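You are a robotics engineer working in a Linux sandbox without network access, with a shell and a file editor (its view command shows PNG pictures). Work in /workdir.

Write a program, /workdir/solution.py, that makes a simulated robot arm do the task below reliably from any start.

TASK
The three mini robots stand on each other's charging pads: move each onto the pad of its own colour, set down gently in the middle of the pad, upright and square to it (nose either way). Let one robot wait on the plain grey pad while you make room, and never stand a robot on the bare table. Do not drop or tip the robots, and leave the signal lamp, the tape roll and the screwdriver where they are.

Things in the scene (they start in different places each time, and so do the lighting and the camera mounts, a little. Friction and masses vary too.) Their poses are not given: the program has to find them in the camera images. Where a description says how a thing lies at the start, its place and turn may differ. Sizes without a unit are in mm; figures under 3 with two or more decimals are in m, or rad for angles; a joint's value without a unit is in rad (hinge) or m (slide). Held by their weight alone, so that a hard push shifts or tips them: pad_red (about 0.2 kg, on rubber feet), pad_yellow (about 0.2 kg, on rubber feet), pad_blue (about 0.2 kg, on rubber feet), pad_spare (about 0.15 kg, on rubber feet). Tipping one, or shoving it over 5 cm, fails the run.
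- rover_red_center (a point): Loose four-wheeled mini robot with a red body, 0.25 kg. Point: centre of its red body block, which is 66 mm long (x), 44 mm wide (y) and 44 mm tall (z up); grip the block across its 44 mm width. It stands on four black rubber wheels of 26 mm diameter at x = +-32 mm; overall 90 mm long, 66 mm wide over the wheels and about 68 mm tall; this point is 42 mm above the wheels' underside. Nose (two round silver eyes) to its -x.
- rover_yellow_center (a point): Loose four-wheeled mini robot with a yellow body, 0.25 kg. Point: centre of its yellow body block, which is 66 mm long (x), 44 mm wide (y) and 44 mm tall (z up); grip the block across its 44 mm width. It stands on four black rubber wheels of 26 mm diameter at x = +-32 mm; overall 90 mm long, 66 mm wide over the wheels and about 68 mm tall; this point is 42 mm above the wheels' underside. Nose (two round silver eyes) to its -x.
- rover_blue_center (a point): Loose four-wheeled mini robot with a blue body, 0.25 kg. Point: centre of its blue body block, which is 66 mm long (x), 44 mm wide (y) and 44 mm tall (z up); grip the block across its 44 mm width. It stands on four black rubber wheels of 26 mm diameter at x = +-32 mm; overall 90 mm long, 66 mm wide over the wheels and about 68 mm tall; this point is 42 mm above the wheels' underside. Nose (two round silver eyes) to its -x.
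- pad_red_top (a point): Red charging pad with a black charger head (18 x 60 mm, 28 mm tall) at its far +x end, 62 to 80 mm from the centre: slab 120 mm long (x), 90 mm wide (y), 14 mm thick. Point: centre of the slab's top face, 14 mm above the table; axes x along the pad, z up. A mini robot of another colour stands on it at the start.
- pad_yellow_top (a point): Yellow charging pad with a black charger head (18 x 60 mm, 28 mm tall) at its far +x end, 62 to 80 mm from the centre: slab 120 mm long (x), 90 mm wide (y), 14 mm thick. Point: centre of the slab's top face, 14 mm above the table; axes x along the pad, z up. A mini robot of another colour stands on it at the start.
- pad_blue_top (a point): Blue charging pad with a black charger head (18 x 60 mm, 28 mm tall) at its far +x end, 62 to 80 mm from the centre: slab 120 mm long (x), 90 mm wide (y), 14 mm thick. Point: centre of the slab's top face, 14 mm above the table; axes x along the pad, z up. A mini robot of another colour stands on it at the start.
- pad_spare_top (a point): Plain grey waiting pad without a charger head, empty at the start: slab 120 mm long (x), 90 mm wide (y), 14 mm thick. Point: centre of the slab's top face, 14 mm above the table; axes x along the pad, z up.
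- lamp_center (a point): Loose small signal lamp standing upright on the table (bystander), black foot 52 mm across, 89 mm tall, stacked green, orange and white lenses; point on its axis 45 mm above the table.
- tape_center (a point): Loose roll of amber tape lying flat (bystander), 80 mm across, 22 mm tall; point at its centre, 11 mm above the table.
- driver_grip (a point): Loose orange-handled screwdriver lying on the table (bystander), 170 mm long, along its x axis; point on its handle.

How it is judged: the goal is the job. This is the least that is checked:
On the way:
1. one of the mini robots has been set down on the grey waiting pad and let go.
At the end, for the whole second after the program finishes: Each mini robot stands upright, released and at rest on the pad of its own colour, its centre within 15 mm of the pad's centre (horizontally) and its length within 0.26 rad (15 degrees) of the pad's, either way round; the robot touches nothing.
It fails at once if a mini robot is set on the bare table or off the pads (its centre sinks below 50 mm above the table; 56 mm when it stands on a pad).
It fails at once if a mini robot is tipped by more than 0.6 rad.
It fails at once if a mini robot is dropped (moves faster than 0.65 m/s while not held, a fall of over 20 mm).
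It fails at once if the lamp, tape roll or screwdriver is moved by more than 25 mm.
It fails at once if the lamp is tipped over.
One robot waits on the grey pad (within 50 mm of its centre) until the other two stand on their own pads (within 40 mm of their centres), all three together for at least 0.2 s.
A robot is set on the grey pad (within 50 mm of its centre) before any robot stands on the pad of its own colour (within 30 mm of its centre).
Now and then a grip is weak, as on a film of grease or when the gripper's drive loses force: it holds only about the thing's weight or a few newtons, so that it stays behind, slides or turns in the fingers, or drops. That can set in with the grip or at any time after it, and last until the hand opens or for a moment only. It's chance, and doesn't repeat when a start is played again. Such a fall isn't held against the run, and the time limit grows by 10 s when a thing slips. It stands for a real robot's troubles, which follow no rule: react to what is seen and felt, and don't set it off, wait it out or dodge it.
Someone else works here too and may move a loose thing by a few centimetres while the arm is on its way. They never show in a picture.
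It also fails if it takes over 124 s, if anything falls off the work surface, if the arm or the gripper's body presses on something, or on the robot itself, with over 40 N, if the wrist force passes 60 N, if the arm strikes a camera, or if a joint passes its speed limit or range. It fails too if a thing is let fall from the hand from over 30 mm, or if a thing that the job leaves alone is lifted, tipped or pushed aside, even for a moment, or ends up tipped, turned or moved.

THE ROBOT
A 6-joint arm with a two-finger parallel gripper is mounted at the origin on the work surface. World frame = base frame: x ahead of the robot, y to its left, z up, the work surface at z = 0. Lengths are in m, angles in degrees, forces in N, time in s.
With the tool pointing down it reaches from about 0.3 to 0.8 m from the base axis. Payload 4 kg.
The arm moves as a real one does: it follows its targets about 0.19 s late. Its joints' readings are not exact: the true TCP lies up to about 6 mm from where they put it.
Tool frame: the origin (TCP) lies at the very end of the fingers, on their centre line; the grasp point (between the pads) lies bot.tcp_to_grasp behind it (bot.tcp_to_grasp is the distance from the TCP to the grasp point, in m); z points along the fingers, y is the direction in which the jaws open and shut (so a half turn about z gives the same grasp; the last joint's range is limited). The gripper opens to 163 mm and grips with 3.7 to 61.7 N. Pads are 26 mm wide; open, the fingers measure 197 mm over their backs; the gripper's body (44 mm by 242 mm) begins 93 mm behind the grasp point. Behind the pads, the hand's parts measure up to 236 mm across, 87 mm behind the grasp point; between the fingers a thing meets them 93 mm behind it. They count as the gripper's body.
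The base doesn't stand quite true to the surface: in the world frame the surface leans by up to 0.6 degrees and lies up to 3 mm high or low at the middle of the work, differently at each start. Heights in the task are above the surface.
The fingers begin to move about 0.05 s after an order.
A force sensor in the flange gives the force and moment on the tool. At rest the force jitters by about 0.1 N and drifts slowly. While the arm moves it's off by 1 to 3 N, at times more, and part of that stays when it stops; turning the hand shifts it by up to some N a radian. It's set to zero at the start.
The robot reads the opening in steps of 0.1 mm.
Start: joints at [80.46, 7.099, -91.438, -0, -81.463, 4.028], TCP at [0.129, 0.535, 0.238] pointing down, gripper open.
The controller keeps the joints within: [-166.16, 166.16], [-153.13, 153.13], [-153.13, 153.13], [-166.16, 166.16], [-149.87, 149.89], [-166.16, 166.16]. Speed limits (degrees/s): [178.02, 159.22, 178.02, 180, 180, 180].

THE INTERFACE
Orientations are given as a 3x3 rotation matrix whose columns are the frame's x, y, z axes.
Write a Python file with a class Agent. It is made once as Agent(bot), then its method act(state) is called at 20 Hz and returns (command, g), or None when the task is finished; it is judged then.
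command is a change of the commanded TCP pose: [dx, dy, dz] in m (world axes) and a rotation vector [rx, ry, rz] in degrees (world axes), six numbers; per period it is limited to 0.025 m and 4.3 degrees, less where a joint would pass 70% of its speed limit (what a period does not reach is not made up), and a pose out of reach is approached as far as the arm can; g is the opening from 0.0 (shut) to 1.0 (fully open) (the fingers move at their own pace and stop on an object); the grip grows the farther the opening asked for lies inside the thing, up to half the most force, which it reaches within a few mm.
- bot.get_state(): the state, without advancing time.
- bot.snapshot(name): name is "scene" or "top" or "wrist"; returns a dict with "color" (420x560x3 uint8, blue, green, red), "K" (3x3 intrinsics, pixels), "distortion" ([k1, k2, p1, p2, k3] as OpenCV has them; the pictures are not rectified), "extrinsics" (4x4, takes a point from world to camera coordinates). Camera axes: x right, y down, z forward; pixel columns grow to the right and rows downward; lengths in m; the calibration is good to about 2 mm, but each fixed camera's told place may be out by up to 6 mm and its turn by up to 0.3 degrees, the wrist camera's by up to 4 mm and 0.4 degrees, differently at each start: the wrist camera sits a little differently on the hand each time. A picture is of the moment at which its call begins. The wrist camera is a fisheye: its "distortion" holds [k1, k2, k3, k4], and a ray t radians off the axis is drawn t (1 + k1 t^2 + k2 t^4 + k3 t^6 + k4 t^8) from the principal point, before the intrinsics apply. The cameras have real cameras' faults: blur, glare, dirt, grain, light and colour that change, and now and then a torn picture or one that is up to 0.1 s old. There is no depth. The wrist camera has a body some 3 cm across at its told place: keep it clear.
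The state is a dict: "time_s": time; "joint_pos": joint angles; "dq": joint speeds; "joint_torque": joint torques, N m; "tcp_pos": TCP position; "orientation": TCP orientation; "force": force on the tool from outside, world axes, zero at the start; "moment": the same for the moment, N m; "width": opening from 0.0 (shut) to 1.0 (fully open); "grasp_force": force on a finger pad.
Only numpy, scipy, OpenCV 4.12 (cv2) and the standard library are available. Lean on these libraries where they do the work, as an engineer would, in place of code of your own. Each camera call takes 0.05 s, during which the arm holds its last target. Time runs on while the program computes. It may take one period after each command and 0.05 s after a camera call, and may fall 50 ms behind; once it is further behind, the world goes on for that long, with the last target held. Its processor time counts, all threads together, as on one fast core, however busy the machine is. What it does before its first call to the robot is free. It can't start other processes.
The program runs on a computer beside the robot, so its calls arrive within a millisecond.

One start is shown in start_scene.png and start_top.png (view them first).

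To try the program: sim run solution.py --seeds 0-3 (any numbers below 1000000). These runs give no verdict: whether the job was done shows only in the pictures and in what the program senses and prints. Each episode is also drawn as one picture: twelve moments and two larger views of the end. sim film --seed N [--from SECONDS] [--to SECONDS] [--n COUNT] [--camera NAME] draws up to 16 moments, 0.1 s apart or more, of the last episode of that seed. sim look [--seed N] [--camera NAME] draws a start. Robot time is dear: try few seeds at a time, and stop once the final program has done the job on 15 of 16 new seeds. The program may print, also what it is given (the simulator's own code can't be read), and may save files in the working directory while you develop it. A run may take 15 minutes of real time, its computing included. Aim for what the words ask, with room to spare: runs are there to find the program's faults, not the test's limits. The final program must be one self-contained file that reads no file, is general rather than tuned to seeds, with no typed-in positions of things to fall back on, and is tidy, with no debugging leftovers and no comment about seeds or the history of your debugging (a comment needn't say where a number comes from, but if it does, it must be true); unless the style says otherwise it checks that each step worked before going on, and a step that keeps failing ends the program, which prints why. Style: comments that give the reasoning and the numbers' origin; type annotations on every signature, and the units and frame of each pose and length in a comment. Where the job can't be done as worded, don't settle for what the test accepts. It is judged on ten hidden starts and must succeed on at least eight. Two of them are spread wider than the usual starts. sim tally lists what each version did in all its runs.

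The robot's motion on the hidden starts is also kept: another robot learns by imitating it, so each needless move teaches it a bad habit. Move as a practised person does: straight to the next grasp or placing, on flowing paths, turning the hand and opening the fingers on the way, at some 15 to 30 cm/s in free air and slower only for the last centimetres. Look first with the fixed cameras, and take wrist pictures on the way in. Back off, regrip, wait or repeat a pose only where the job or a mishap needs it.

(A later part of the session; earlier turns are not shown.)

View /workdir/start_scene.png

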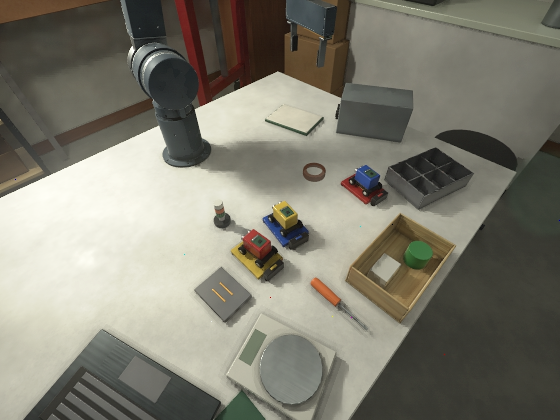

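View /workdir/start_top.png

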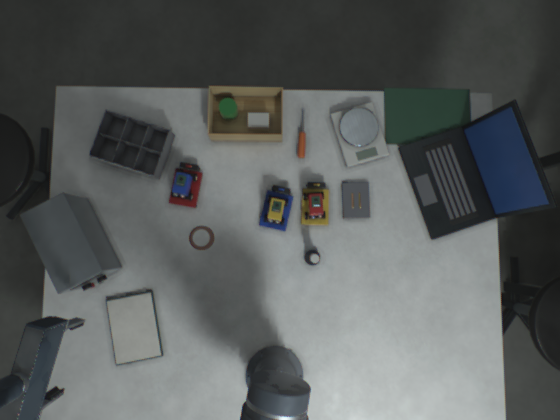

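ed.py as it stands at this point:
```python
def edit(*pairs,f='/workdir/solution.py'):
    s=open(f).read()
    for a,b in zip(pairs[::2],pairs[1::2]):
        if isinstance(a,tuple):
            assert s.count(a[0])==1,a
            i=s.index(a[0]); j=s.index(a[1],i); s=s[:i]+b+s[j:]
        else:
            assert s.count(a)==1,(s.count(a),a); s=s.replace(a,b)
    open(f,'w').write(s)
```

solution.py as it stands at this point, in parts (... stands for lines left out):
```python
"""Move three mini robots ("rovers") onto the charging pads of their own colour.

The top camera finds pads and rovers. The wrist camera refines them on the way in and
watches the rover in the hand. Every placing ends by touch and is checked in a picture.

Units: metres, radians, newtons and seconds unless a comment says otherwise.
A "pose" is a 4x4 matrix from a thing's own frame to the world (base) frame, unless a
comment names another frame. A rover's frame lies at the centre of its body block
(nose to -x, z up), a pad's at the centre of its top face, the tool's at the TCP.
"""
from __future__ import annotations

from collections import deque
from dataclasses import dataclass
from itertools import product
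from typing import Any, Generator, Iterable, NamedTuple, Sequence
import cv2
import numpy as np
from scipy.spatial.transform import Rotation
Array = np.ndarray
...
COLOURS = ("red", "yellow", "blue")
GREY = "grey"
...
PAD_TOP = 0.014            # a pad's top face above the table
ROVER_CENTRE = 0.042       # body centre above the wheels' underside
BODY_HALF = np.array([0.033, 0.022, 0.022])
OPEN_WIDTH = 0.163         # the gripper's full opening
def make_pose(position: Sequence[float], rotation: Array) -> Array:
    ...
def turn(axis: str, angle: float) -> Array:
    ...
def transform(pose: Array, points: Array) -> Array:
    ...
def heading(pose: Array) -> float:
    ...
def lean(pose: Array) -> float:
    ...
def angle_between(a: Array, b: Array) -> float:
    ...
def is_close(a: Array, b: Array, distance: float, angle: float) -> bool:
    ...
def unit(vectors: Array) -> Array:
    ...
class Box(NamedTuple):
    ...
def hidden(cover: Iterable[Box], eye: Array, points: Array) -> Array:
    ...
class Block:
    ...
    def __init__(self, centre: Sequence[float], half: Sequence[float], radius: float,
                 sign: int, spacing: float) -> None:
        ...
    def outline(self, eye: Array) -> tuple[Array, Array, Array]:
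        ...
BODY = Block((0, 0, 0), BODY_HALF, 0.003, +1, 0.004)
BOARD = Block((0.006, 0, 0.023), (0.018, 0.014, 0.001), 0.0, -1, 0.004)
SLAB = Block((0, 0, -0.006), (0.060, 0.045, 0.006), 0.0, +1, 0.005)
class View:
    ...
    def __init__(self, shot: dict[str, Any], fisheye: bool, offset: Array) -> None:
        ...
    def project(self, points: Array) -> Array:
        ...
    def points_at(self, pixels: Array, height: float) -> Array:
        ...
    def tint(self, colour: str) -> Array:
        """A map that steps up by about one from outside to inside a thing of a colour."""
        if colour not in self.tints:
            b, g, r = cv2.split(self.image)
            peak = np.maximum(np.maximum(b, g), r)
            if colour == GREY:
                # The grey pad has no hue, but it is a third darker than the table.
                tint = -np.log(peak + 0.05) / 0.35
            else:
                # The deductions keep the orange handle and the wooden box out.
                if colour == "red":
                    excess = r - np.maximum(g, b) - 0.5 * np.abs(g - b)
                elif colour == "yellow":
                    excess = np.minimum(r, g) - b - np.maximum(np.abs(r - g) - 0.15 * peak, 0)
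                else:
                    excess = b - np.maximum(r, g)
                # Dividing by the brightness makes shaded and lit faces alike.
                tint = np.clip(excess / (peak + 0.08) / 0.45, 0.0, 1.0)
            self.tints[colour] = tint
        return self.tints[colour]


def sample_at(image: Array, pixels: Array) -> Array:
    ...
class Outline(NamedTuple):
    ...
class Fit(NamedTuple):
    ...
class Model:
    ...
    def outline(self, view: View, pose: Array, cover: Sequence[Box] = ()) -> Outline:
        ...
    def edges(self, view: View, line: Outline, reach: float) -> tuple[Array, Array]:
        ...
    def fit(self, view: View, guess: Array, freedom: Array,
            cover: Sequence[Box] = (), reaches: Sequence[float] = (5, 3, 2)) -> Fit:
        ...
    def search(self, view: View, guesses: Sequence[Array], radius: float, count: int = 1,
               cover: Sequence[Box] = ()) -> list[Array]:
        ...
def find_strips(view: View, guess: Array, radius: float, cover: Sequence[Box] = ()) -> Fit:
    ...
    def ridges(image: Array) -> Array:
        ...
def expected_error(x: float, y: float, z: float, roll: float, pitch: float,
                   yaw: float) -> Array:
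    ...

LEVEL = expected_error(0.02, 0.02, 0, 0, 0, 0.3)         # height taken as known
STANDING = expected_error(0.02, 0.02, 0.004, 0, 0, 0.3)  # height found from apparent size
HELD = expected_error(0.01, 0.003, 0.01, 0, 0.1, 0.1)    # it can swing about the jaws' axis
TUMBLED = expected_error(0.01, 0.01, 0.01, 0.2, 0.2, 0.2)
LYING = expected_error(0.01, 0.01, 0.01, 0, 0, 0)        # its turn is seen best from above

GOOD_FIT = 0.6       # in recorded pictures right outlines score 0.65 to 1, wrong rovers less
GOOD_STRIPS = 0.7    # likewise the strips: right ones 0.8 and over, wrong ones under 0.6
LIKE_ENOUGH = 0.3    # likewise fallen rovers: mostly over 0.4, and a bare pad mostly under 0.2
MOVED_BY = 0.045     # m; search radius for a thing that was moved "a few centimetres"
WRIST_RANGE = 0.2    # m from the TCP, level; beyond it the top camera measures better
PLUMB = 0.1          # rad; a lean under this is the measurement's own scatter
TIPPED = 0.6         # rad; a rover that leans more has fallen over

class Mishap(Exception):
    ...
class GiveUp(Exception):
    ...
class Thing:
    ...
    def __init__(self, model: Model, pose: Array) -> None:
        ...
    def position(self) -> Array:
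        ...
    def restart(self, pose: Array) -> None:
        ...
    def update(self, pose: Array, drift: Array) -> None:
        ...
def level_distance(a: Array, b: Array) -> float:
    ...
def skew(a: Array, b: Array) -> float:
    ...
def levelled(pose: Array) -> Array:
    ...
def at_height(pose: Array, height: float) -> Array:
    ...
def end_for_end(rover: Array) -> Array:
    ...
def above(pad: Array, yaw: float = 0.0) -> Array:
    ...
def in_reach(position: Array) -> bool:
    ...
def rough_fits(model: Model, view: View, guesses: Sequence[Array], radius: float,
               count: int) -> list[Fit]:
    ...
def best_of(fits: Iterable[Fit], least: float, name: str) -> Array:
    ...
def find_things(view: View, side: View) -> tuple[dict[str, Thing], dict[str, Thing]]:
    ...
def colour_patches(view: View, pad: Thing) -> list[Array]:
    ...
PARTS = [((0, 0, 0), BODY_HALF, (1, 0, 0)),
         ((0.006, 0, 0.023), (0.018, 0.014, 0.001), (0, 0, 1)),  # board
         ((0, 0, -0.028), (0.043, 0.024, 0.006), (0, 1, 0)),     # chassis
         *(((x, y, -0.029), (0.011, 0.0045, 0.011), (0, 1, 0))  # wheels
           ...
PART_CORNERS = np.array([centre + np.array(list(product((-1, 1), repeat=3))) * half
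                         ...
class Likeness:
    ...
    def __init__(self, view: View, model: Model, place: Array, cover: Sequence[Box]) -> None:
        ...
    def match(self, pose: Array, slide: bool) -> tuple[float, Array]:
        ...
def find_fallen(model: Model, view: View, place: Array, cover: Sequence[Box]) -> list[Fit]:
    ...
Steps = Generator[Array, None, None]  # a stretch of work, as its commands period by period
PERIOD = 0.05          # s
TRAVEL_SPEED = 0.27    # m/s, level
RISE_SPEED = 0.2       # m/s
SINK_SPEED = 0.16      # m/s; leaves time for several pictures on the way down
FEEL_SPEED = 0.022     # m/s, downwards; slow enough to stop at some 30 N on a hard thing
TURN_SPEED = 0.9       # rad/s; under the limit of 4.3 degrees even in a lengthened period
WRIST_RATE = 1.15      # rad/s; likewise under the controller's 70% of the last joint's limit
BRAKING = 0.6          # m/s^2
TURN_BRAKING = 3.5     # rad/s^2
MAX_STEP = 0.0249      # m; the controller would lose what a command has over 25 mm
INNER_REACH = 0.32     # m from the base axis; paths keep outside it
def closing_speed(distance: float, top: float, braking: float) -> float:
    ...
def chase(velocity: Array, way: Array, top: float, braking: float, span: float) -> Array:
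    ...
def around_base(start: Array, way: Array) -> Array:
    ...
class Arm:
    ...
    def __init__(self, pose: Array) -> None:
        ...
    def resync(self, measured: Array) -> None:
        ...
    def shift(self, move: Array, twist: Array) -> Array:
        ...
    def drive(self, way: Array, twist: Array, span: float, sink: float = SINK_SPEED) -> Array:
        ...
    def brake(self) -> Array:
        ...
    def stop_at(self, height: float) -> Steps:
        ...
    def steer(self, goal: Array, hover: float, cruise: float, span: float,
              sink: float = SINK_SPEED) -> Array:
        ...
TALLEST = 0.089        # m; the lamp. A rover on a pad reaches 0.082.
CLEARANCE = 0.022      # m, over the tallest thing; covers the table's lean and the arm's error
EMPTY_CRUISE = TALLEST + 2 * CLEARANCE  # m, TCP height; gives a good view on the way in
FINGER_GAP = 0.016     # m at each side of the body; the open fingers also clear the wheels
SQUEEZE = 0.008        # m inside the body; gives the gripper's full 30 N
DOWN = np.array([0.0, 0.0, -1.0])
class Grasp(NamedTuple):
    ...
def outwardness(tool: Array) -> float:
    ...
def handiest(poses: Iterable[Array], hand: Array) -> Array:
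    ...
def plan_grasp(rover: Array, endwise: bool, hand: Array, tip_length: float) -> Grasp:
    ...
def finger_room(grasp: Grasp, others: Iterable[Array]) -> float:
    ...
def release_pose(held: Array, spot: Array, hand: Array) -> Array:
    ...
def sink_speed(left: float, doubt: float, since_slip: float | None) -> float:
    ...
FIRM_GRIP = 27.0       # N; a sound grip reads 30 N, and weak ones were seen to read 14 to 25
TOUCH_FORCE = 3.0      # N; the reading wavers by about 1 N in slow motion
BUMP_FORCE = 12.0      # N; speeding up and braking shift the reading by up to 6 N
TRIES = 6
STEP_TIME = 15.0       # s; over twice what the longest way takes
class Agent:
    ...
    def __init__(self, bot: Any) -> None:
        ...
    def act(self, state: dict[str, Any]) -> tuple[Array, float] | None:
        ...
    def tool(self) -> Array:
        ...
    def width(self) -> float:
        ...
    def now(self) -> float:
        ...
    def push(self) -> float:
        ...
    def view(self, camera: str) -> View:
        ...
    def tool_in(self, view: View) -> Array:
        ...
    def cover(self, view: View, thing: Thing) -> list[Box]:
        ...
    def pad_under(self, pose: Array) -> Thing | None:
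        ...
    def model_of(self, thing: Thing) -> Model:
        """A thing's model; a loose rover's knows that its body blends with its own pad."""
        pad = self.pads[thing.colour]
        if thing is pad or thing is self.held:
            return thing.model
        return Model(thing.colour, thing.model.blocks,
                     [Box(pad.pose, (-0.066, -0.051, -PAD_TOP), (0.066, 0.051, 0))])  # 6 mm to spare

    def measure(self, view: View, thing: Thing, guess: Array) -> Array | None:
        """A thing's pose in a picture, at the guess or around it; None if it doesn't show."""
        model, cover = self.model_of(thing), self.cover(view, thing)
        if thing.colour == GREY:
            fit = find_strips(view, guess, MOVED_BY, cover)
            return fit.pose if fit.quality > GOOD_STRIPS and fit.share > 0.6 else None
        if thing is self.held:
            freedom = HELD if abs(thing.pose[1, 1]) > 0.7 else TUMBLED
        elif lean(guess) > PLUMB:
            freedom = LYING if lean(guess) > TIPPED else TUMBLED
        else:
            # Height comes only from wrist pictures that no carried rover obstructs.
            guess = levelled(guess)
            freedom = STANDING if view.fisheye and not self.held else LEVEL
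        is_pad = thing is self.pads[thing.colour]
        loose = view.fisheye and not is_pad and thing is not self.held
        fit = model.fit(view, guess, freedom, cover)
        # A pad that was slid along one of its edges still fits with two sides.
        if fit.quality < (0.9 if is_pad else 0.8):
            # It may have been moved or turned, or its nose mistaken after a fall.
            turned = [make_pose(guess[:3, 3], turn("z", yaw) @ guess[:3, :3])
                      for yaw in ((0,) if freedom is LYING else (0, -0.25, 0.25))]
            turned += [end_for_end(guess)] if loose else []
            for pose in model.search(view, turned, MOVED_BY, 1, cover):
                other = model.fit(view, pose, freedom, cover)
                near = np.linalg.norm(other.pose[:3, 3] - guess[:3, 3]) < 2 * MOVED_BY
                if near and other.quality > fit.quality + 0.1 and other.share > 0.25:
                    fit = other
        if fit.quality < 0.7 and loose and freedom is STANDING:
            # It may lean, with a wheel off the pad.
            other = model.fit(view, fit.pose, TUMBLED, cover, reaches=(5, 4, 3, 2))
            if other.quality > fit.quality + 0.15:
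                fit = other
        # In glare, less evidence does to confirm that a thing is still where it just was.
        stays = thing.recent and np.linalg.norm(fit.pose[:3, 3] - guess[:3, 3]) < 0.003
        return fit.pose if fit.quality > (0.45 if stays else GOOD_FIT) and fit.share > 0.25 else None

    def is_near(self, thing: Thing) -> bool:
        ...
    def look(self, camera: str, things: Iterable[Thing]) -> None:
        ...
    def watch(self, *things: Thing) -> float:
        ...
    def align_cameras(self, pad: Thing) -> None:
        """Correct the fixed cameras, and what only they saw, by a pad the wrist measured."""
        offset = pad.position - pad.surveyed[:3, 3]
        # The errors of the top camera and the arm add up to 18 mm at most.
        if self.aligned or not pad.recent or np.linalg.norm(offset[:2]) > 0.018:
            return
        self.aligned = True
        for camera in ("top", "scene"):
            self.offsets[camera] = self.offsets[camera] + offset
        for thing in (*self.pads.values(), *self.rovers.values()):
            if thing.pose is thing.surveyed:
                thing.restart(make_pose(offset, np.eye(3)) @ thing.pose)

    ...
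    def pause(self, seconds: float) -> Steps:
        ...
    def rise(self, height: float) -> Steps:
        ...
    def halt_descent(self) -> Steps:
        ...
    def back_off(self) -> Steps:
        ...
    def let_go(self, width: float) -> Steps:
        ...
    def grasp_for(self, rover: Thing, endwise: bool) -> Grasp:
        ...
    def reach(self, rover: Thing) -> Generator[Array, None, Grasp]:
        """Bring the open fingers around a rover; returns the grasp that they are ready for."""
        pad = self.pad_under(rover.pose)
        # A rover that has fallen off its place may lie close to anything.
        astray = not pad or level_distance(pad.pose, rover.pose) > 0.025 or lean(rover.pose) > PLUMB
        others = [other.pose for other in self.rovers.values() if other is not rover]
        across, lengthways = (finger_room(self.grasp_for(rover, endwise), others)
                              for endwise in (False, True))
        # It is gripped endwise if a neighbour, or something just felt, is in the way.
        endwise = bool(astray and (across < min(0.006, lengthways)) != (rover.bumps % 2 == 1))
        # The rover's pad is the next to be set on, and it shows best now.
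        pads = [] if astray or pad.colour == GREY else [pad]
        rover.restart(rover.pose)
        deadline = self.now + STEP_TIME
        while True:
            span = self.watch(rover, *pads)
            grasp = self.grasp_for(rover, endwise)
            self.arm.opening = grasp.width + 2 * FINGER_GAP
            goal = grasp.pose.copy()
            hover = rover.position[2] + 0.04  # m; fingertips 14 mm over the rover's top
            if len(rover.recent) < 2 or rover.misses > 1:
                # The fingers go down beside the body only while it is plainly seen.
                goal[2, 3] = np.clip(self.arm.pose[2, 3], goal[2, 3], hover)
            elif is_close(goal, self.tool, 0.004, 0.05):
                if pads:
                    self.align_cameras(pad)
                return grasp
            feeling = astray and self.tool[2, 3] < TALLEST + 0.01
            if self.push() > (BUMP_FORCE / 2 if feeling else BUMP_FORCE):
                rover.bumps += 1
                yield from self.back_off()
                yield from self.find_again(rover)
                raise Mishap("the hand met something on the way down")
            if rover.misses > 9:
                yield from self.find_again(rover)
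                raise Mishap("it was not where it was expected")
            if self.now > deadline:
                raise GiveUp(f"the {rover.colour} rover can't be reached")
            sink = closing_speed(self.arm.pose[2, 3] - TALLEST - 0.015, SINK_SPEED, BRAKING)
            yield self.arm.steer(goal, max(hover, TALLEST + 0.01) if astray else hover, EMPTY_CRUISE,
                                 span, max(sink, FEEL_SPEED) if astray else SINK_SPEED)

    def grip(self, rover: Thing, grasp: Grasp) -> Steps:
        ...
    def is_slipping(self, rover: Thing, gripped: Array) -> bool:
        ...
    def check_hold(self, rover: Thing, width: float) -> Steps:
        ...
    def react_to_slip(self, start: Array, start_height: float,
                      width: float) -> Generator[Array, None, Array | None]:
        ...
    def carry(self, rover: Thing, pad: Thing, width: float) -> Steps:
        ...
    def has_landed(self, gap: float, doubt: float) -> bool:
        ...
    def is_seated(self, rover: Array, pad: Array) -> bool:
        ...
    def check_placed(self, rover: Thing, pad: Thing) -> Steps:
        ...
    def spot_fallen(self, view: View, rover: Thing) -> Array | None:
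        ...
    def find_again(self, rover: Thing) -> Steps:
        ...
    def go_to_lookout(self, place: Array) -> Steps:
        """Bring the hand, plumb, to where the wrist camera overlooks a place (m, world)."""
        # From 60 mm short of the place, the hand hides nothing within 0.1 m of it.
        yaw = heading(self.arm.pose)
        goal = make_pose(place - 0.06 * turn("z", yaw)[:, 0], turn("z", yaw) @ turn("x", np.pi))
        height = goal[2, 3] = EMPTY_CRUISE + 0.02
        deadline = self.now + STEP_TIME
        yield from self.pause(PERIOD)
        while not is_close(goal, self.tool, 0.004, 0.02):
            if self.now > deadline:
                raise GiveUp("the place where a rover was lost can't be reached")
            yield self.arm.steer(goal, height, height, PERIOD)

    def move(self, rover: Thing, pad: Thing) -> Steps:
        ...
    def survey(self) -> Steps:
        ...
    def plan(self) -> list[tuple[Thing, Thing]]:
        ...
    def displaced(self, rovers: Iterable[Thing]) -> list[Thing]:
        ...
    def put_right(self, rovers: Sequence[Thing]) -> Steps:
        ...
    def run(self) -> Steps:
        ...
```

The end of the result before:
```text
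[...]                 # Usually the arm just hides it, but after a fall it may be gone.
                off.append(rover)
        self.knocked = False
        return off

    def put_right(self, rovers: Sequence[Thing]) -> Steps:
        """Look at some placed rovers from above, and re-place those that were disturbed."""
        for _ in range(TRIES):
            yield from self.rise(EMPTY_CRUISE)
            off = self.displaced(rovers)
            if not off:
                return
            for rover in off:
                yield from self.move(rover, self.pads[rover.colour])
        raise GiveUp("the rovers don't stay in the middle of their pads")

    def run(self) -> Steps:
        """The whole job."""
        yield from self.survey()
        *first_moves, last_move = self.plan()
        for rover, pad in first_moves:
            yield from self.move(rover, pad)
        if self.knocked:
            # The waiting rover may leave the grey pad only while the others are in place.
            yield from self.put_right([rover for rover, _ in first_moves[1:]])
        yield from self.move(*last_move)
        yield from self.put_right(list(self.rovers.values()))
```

```bash
cd /workdir; python3 - <<'E'
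from ed import edit
edit('''        return Model(thing.colour, thing.model.blocks,
                     [Box(pad.pose, (-0.066, -0.051, -PAD_TOP), (0.066, 0.051, 0))])  # 6 mm to spare
''','''        slab = Box(pad.pose, (-0.066, -0.051, -PAD_TOP), (0.066, 0.051, 0))  # m, 6 mm to spare
        return Model(thing.colour, thing.model.blocks, [slab])
''',
"        return fit.pose if fit.quality > (0.45 if stays else GOOD_FIT) and fit.share > 0.25 else None","        least = 0.45 if stays else GOOD_FIT\n        return fit.pose if fit.quality > least and fit.share > 0.25 else None",
('            sink = closing_speed(self.arm.pose[2, 3] - TALLEST','\n    def grip('),'''            sink = SINK_SPEED
            if astray:
                # Feel the way down from the height of the tallest thing.
                hover = max(hover, TALLEST + 0.01)
                left = self.arm.pose[2, 3] - TALLEST - 0.015
                sink = max(FEEL_SPEED, closing_speed(left, SINK_SPEED, BRAKING))
            yield self.arm.steer(goal, hover, EMPTY_CRUISE, span, sink)
''',
"find_strips(view, guess, MOVED_BY, cover)","find_strips(view, guess, MOVED_BY + 0.01, cover)",
"# From 60 mm short of the place, the hand hides nothing within 0.1 m of it.","# With the TCP 60 mm short of the place, the camera is about straight above it.",
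"add up to 18 mm at most.","add up to about 18 mm at most.",
"right outlines score 0.65 to 1, wrong rovers less","right outlines score 0.65 to 1, most wrong less",
"right ones 0.8 and over, wrong ones under 0.6","right ones about 0.8 to 0.95, wrong under 0.6",
"but it is a third darker","but it is about a third darker",
'''Every placing ends by touch and is checked in a picture.
''','''Every placing ends by touch and is checked in a picture.
The scene camera follows the grey pad while the carried rover hides it from above.
A weak hold is renewed; a rover that has fallen is looked for and picked up again.
''')
E
awk 'length>100{print FNR}' solution.py; sed -n '/^# -* things/,/^class Agent/p' solution.py | sed -n '1,30p;95,215p'; sim run solution.py --seeds 100-107 | grep -v "printed"
```

```text
# ---------------------------------------------------------------- things

def expected_error(x: float, y: float, z: float, roll: float, pitch: float,
                   yaw: float) -> Array:
    """How far a fit may move a thing along (m) and about (rad) its axes; 0 locks one."""
    return np.maximum([x, y, z, roll, pitch, yaw], 1e-5)


LEVEL = expected_error(0.02, 0.02, 0, 0, 0, 0.3)         # height taken as known
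STANDING = expected_error(0.02, 0.02, 0.004, 0, 0, 0.3)  # height found from apparent size
HELD = expected_error(0.01, 0.003, 0.01, 0, 0.1, 0.1)    # it can swing about the jaws' axis
TUMBLED = expected_error(0.01, 0.01, 0.01, 0.2, 0.2, 0.2)
LYING = expected_error(0.01, 0.01, 0.01, 0, 0, 0)        # its turn is seen best from above

GOOD_FIT = 0.6       # in recorded pictures right outlines score 0.65 to 1, most wrong less
GOOD_STRIPS = 0.7    # likewise the strips: right ones about 0.8 to 0.95, wrong under 0.6
LIKE_ENOUGH = 0.3    # likewise fallen rovers: mostly over 0.4, and a bare pad mostly under 0.2
MOVED_BY = 0.045     # m; search radius for a thing that was moved "a few centimetres"
WRIST_RANGE = 0.2    # m from the TCP, level; beyond it the top camera measures better
PLUMB = 0.1          # rad; a lean under this is the measurement's own scatter
TIPPED = 0.6         # rad; a rover that leans more has fallen over


class Mishap(Exception):
    """A step went wrong in a way that another try may put right."""


class GiveUp(Exception):
    """The job can't be finished."""

    return pad @ make_pose((0, 0, ROVER_CENTRE), turn("z", yaw))


def in_reach(position: Array) -> bool:
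    """Whether a position (m, world) lies in the ring the arm serves, generously taken."""
    return bool(0.25 < np.linalg.norm(position[:2]) < 0.85)


def rough_fits(model: Model, view: View, guesses: Sequence[Array], radius: float,
               count: int) -> list[Fit]:
    """Fits in a fixed camera's picture at the likeliest places within a radius (m)."""
    return [model.fit(view, pose, LEVEL, reaches=(3, 2))
            for pose in model.search(view, guesses, radius, count) if in_reach(pose[:3, 3])]


def best_of(fits: Iterable[Fit], least: float, name: str) -> Array:
    """The pose of the best fit, which must have at least some quality."""
    best = max(fits, key=lambda fit: fit.quality, default=None)
    if best is None or best.quality < least:
        raise Mishap(f"the {name} is not to be seen")
    return best.pose


def find_things(view: View, side: View) -> tuple[dict[str, Thing], dict[str, Thing]]:
    """The pads and the rovers on them, by colour, from a top and a scene picture."""
    # A faint fit will do here: only a true pad has a rover of another colour on it.
    least = 0.4
    # The search spreads from the middle of the arm's reach over all of it in front.
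    guesses = [make_pose((0.55, 0, PAD_TOP), turn("z", yaw))
               for yaw in np.radians(np.arange(-90, 90, 12))]
    pads, rovers = {}, {}
    for colour in COLOURS:
        model = Model(colour, (SLAB,))
        fits = rough_fits(model, view, guesses, 0.6, 3)
        pads[colour] = Thing(model, best_of(fits, least, f"{colour} pad"))
    for colour in COLOURS:
        model, fits = Model(colour, (BODY, BOARD)), []
        for pad in (pad for pad in pads.values() if pad.colour != colour):
            fits += rough_fits(model, view, [above(pad.pose), above(pad.pose, np.pi)], MOVED_BY, 1)
        rovers[colour] = Thing(model, best_of(fits, least, f"{colour} rover"))
    model = Model(GREY, (SLAB,))
    shapes = rough_fits(model, view, guesses, 0.6, 16)
    fits = [find_strips(view, shape.pose, 0.016) for shape in shapes]
    if all(fit.quality < GOOD_STRIPS for fit in fits):
        # Glare has drowned the strips from above: let the side view pick the outline.
        fits = [shape._replace(quality=find_strips(side, shape.pose, 0.02).quality)
                for shape in shapes]
    pads[GREY] = Thing(model, best_of(fits, GOOD_STRIPS, "grey pad"))
    return pads, rovers


def colour_patches(view: View, pad: Thing) -> list[Array]:
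    """Where (m, world) a pad's colour shows at a rover's height, apart from that pad."""
    mask = (view.tint(pad.colour) > 0.7).astype(np.uint8)
    rim = pad.model.outline(view, pad.pose)
    if len(rim.pixels):
        cv2.fillConvexPoly(mask, cv2.convexHull((rim.pixels + 3 * rim.across).astype(np.int32)), 0)
    mask = cv2.morphologyEx(mask, cv2.MORPH_OPEN, np.ones((3, 3), np.uint8))
    _, _, stats, centres = cv2.connectedComponentsWithStats(mask)
    # Even the top camera draws a body with some 200 pixels.
    places = view.points_at(centres, ROVER_CENTRE)[1:][stats[1:, cv2.CC_STAT_AREA] > 50]
    return [place for place in places if in_reach(place)]


# A rover's parts for painting it: centre and half size (m, rover's frame), and how each
# weighs the evidence of (the body's colour, black, anything but the body's colour).
PARTS = [((0, 0, 0), BODY_HALF, (1, 0, 0)),
         ((0.006, 0, 0.023), (0.018, 0.014, 0.001), (0, 0, 1)),  # board
         ((0, 0, -0.028), (0.043, 0.024, 0.006), (0, 1, 0)),     # chassis
         *(((x, y, -0.029), (0.011, 0.0045, 0.011), (0, 1, 0))  # wheels
           for x in (-0.032, 0.032) for y in (-0.0285, 0.0285)),
         *(((x, y, -0.029), (0.005, 0.0005, 0.005), (0, -2, 1))  # their pale hubs
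           for x in (-0.032, 0.032) for y in (-0.0335, 0.0335))]
PART_CORNERS = np.array([centre + np.array(list(product((-1, 1), repeat=3))) * half
                         for centre, half, _ in PARTS])


class Likeness:
    """Compares painted rovers with a picture around a place (m, world).

    Outlines alone can't tell how a fallen rover lies, since its body is nearly a cube.
    """

    def __init__(self, view: View, model: Model, place: Array, cover: Sequence[Box]) -> None:
        self.view = view
        # A rover is at most 60 mm in radius and may be as far again from the place.
        centre, aside = view.project(np.array([place, place + 0.12 * view.from_world[0, :3]]))
        half = int(np.clip(np.linalg.norm(aside - centre), 30, 150))
        self.corner = np.rint(centre) - half  # px
        pixels = self.corner + np.dstack(np.meshgrid(*[np.arange(2 * half)] * 2))
        points = view.points_at(pixels, PAD_TOP)
        tint = sample_at(view.tint(model.colour), pixels)
        covered = hidden(cover, view.eye, points).reshape(tint.shape)
        # Glare lifts the black level, so it is taken from the darkest spots near the place.
        light = sample_at(view.image, pixels).max(2)
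        floor = np.percentile(light[half // 2:-half // 2, half // 2:-half // 2], 3)
        black = np.clip(1.3 - (light - floor) / 0.2, 0, 1) * (1 - tint)
        # What is to be expected without the rover says nothing: the colour of its own pad.
        own = hidden(model.backdrop, view.eye, 2 * points - view.eye).reshape(tint.shape)
        self.evidence = np.dstack([tint - np.where(own, 1, 0.5), black - np.where(own, 0.3, 0.5),
                                   np.where(own, 0.7, 0.3) - tint]).astype(np.float32)
        self.evidence[covered] = 0
        # Scores are taken relative to the pixels of one side of the body.
        self.evidence /= (np.linalg.norm(aside - centre) / 0.12) ** 2 * 0.066 * 0.044

    def match(self, pose: Array, slide: bool) -> tuple[float, Array]:
        """The evidence for a pose, and that pose, slid level to the best spot if asked."""
        corners = transform(pose, PART_CORNERS)
        pixels = self.view.project(corners.reshape(-1, 3)).reshape(-1, 8, 2) - self.corner
        low = np.floor(pixels.min((0, 1))).astype(int)
        size = np.ceil(pixels.max((0, 1))).astype(int) - low + 1
        if low.min() < 0 or (low + size).max() > len(self.evidence):
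            return -np.inf, pose
        painting = np.zeros((size[1], size[0], 3), np.float32)
        for k in np.argsort(-np.linalg.norm(corners.mean(1) - self.view.eye, axis=1)):
            hull = cv2.convexHull(np.rint(pixels[k] - low).astype(np.int32))
            cv2.fillConvexPoly(painting, hull, PARTS[k][2])
        if not slide:
            window = self.evidence[low[1]:low[1] + size[1], low[0]:low[0] + size[0]]
            return float((window * painting).sum()), pose
        _, score, _, spot = cv2.minMaxLoc(cv2.matchTemplate(self.evidence, painting, cv2.TM_CCORR))
seed 100: ran (28.02 s, 0.62 s of it while the program computed)
  peaks (forces smoothed over 0.04 s; joint_speed as a share of its limit): {'wrist_N': 26.83, 'joint_speed': 0.4}
    Done: each rover stands on its own pad.
seed 101: ran (27.32 s, 0.62 s of it while the program computed)
  peaks (forces smoothed over 0.04 s; joint_speed as a share of its limit): {'wrist_N': 20.66, 'joint_speed': 0.29}
    Done: each rover stands on its own pad.
seed 102: ran (28.88 s, 0.63 s of it while the program computed)
  peaks (forces smoothed over 0.04 s; joint_speed as a share of its limit): {'wrist_N': 15.46, 'joint_speed': 0.21}; upsets: ['pad_spare was moved 26 mm at 6.1 s']
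    Done: each rover stands on its own pad.
seed 103: ran (27.91 s, 0.61 s of it while the program computed)
  peaks (forces smoothed over 0.04 s; joint_speed as a share of its limit): {'wrist_N': 15.2, 'joint_speed': 0.39}; upsets: ['pad_spare was moved 18 mm at 2.9 s']
    Done: each rover stands on its own pad.
seed 104: ran (26.62 s, 0.47 s of it while the program computed)
  peaks (forces smoothed over 0.04 s; joint_speed as a share of its limit): {'wrist_N': 12.18, 'joint_speed': 0.27}
    Done: each rover stands on its own pad.
seed 105: ran (26.41 s, 0.61 s of it while the program computed)
  peaks (forces smoothed over 0.04 s; joint_speed as a share of its limit): {'wrist_N': 17.81, 'joint_speed': 0.2}; upsets: ['pad_spare was moved 29 mm at 5.0 s']
    Done: each rover stands on its own pad.
seed 106: ran (28.54 s, 0.54 s of it while the program computed)
  peaks (forces smoothed over 0.04 s; joint_speed as a share of its limit): {'wrist_N': 14.31, 'joint_speed': 0.29}
    Done: each rover stands on its own pad.
seed 107: ran (28.66 s, 0.61 s of it while the program computed)
  peaks (forces smoothed over 0.04 s; joint_speed as a share of its limit): {'wrist_N': 23.87, 'joint_speed': 0.36}
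    Done: each rover stands on its own pad.
seed 100 drawn, picture: /workdir/pics/film_64_100.png
seed 101 drawn, picture: /workdir/pics/film_64_101.png
seed 102 drawn, picture: /workdir/pics/film_64_102.png
seed 103 drawn, picture: /workdir/pics/film_64_103.png
seed 104 drawn, picture: /workdir/pics/film_64_104.png
seed 105 drawn, picture: /workdir/pics/film_64_105.png
seed 106 drawn, picture: /workdir/pics/film_64_106.png
seed 107 drawn, picture: /workdir/pics/film_64_107.png
8 run
```

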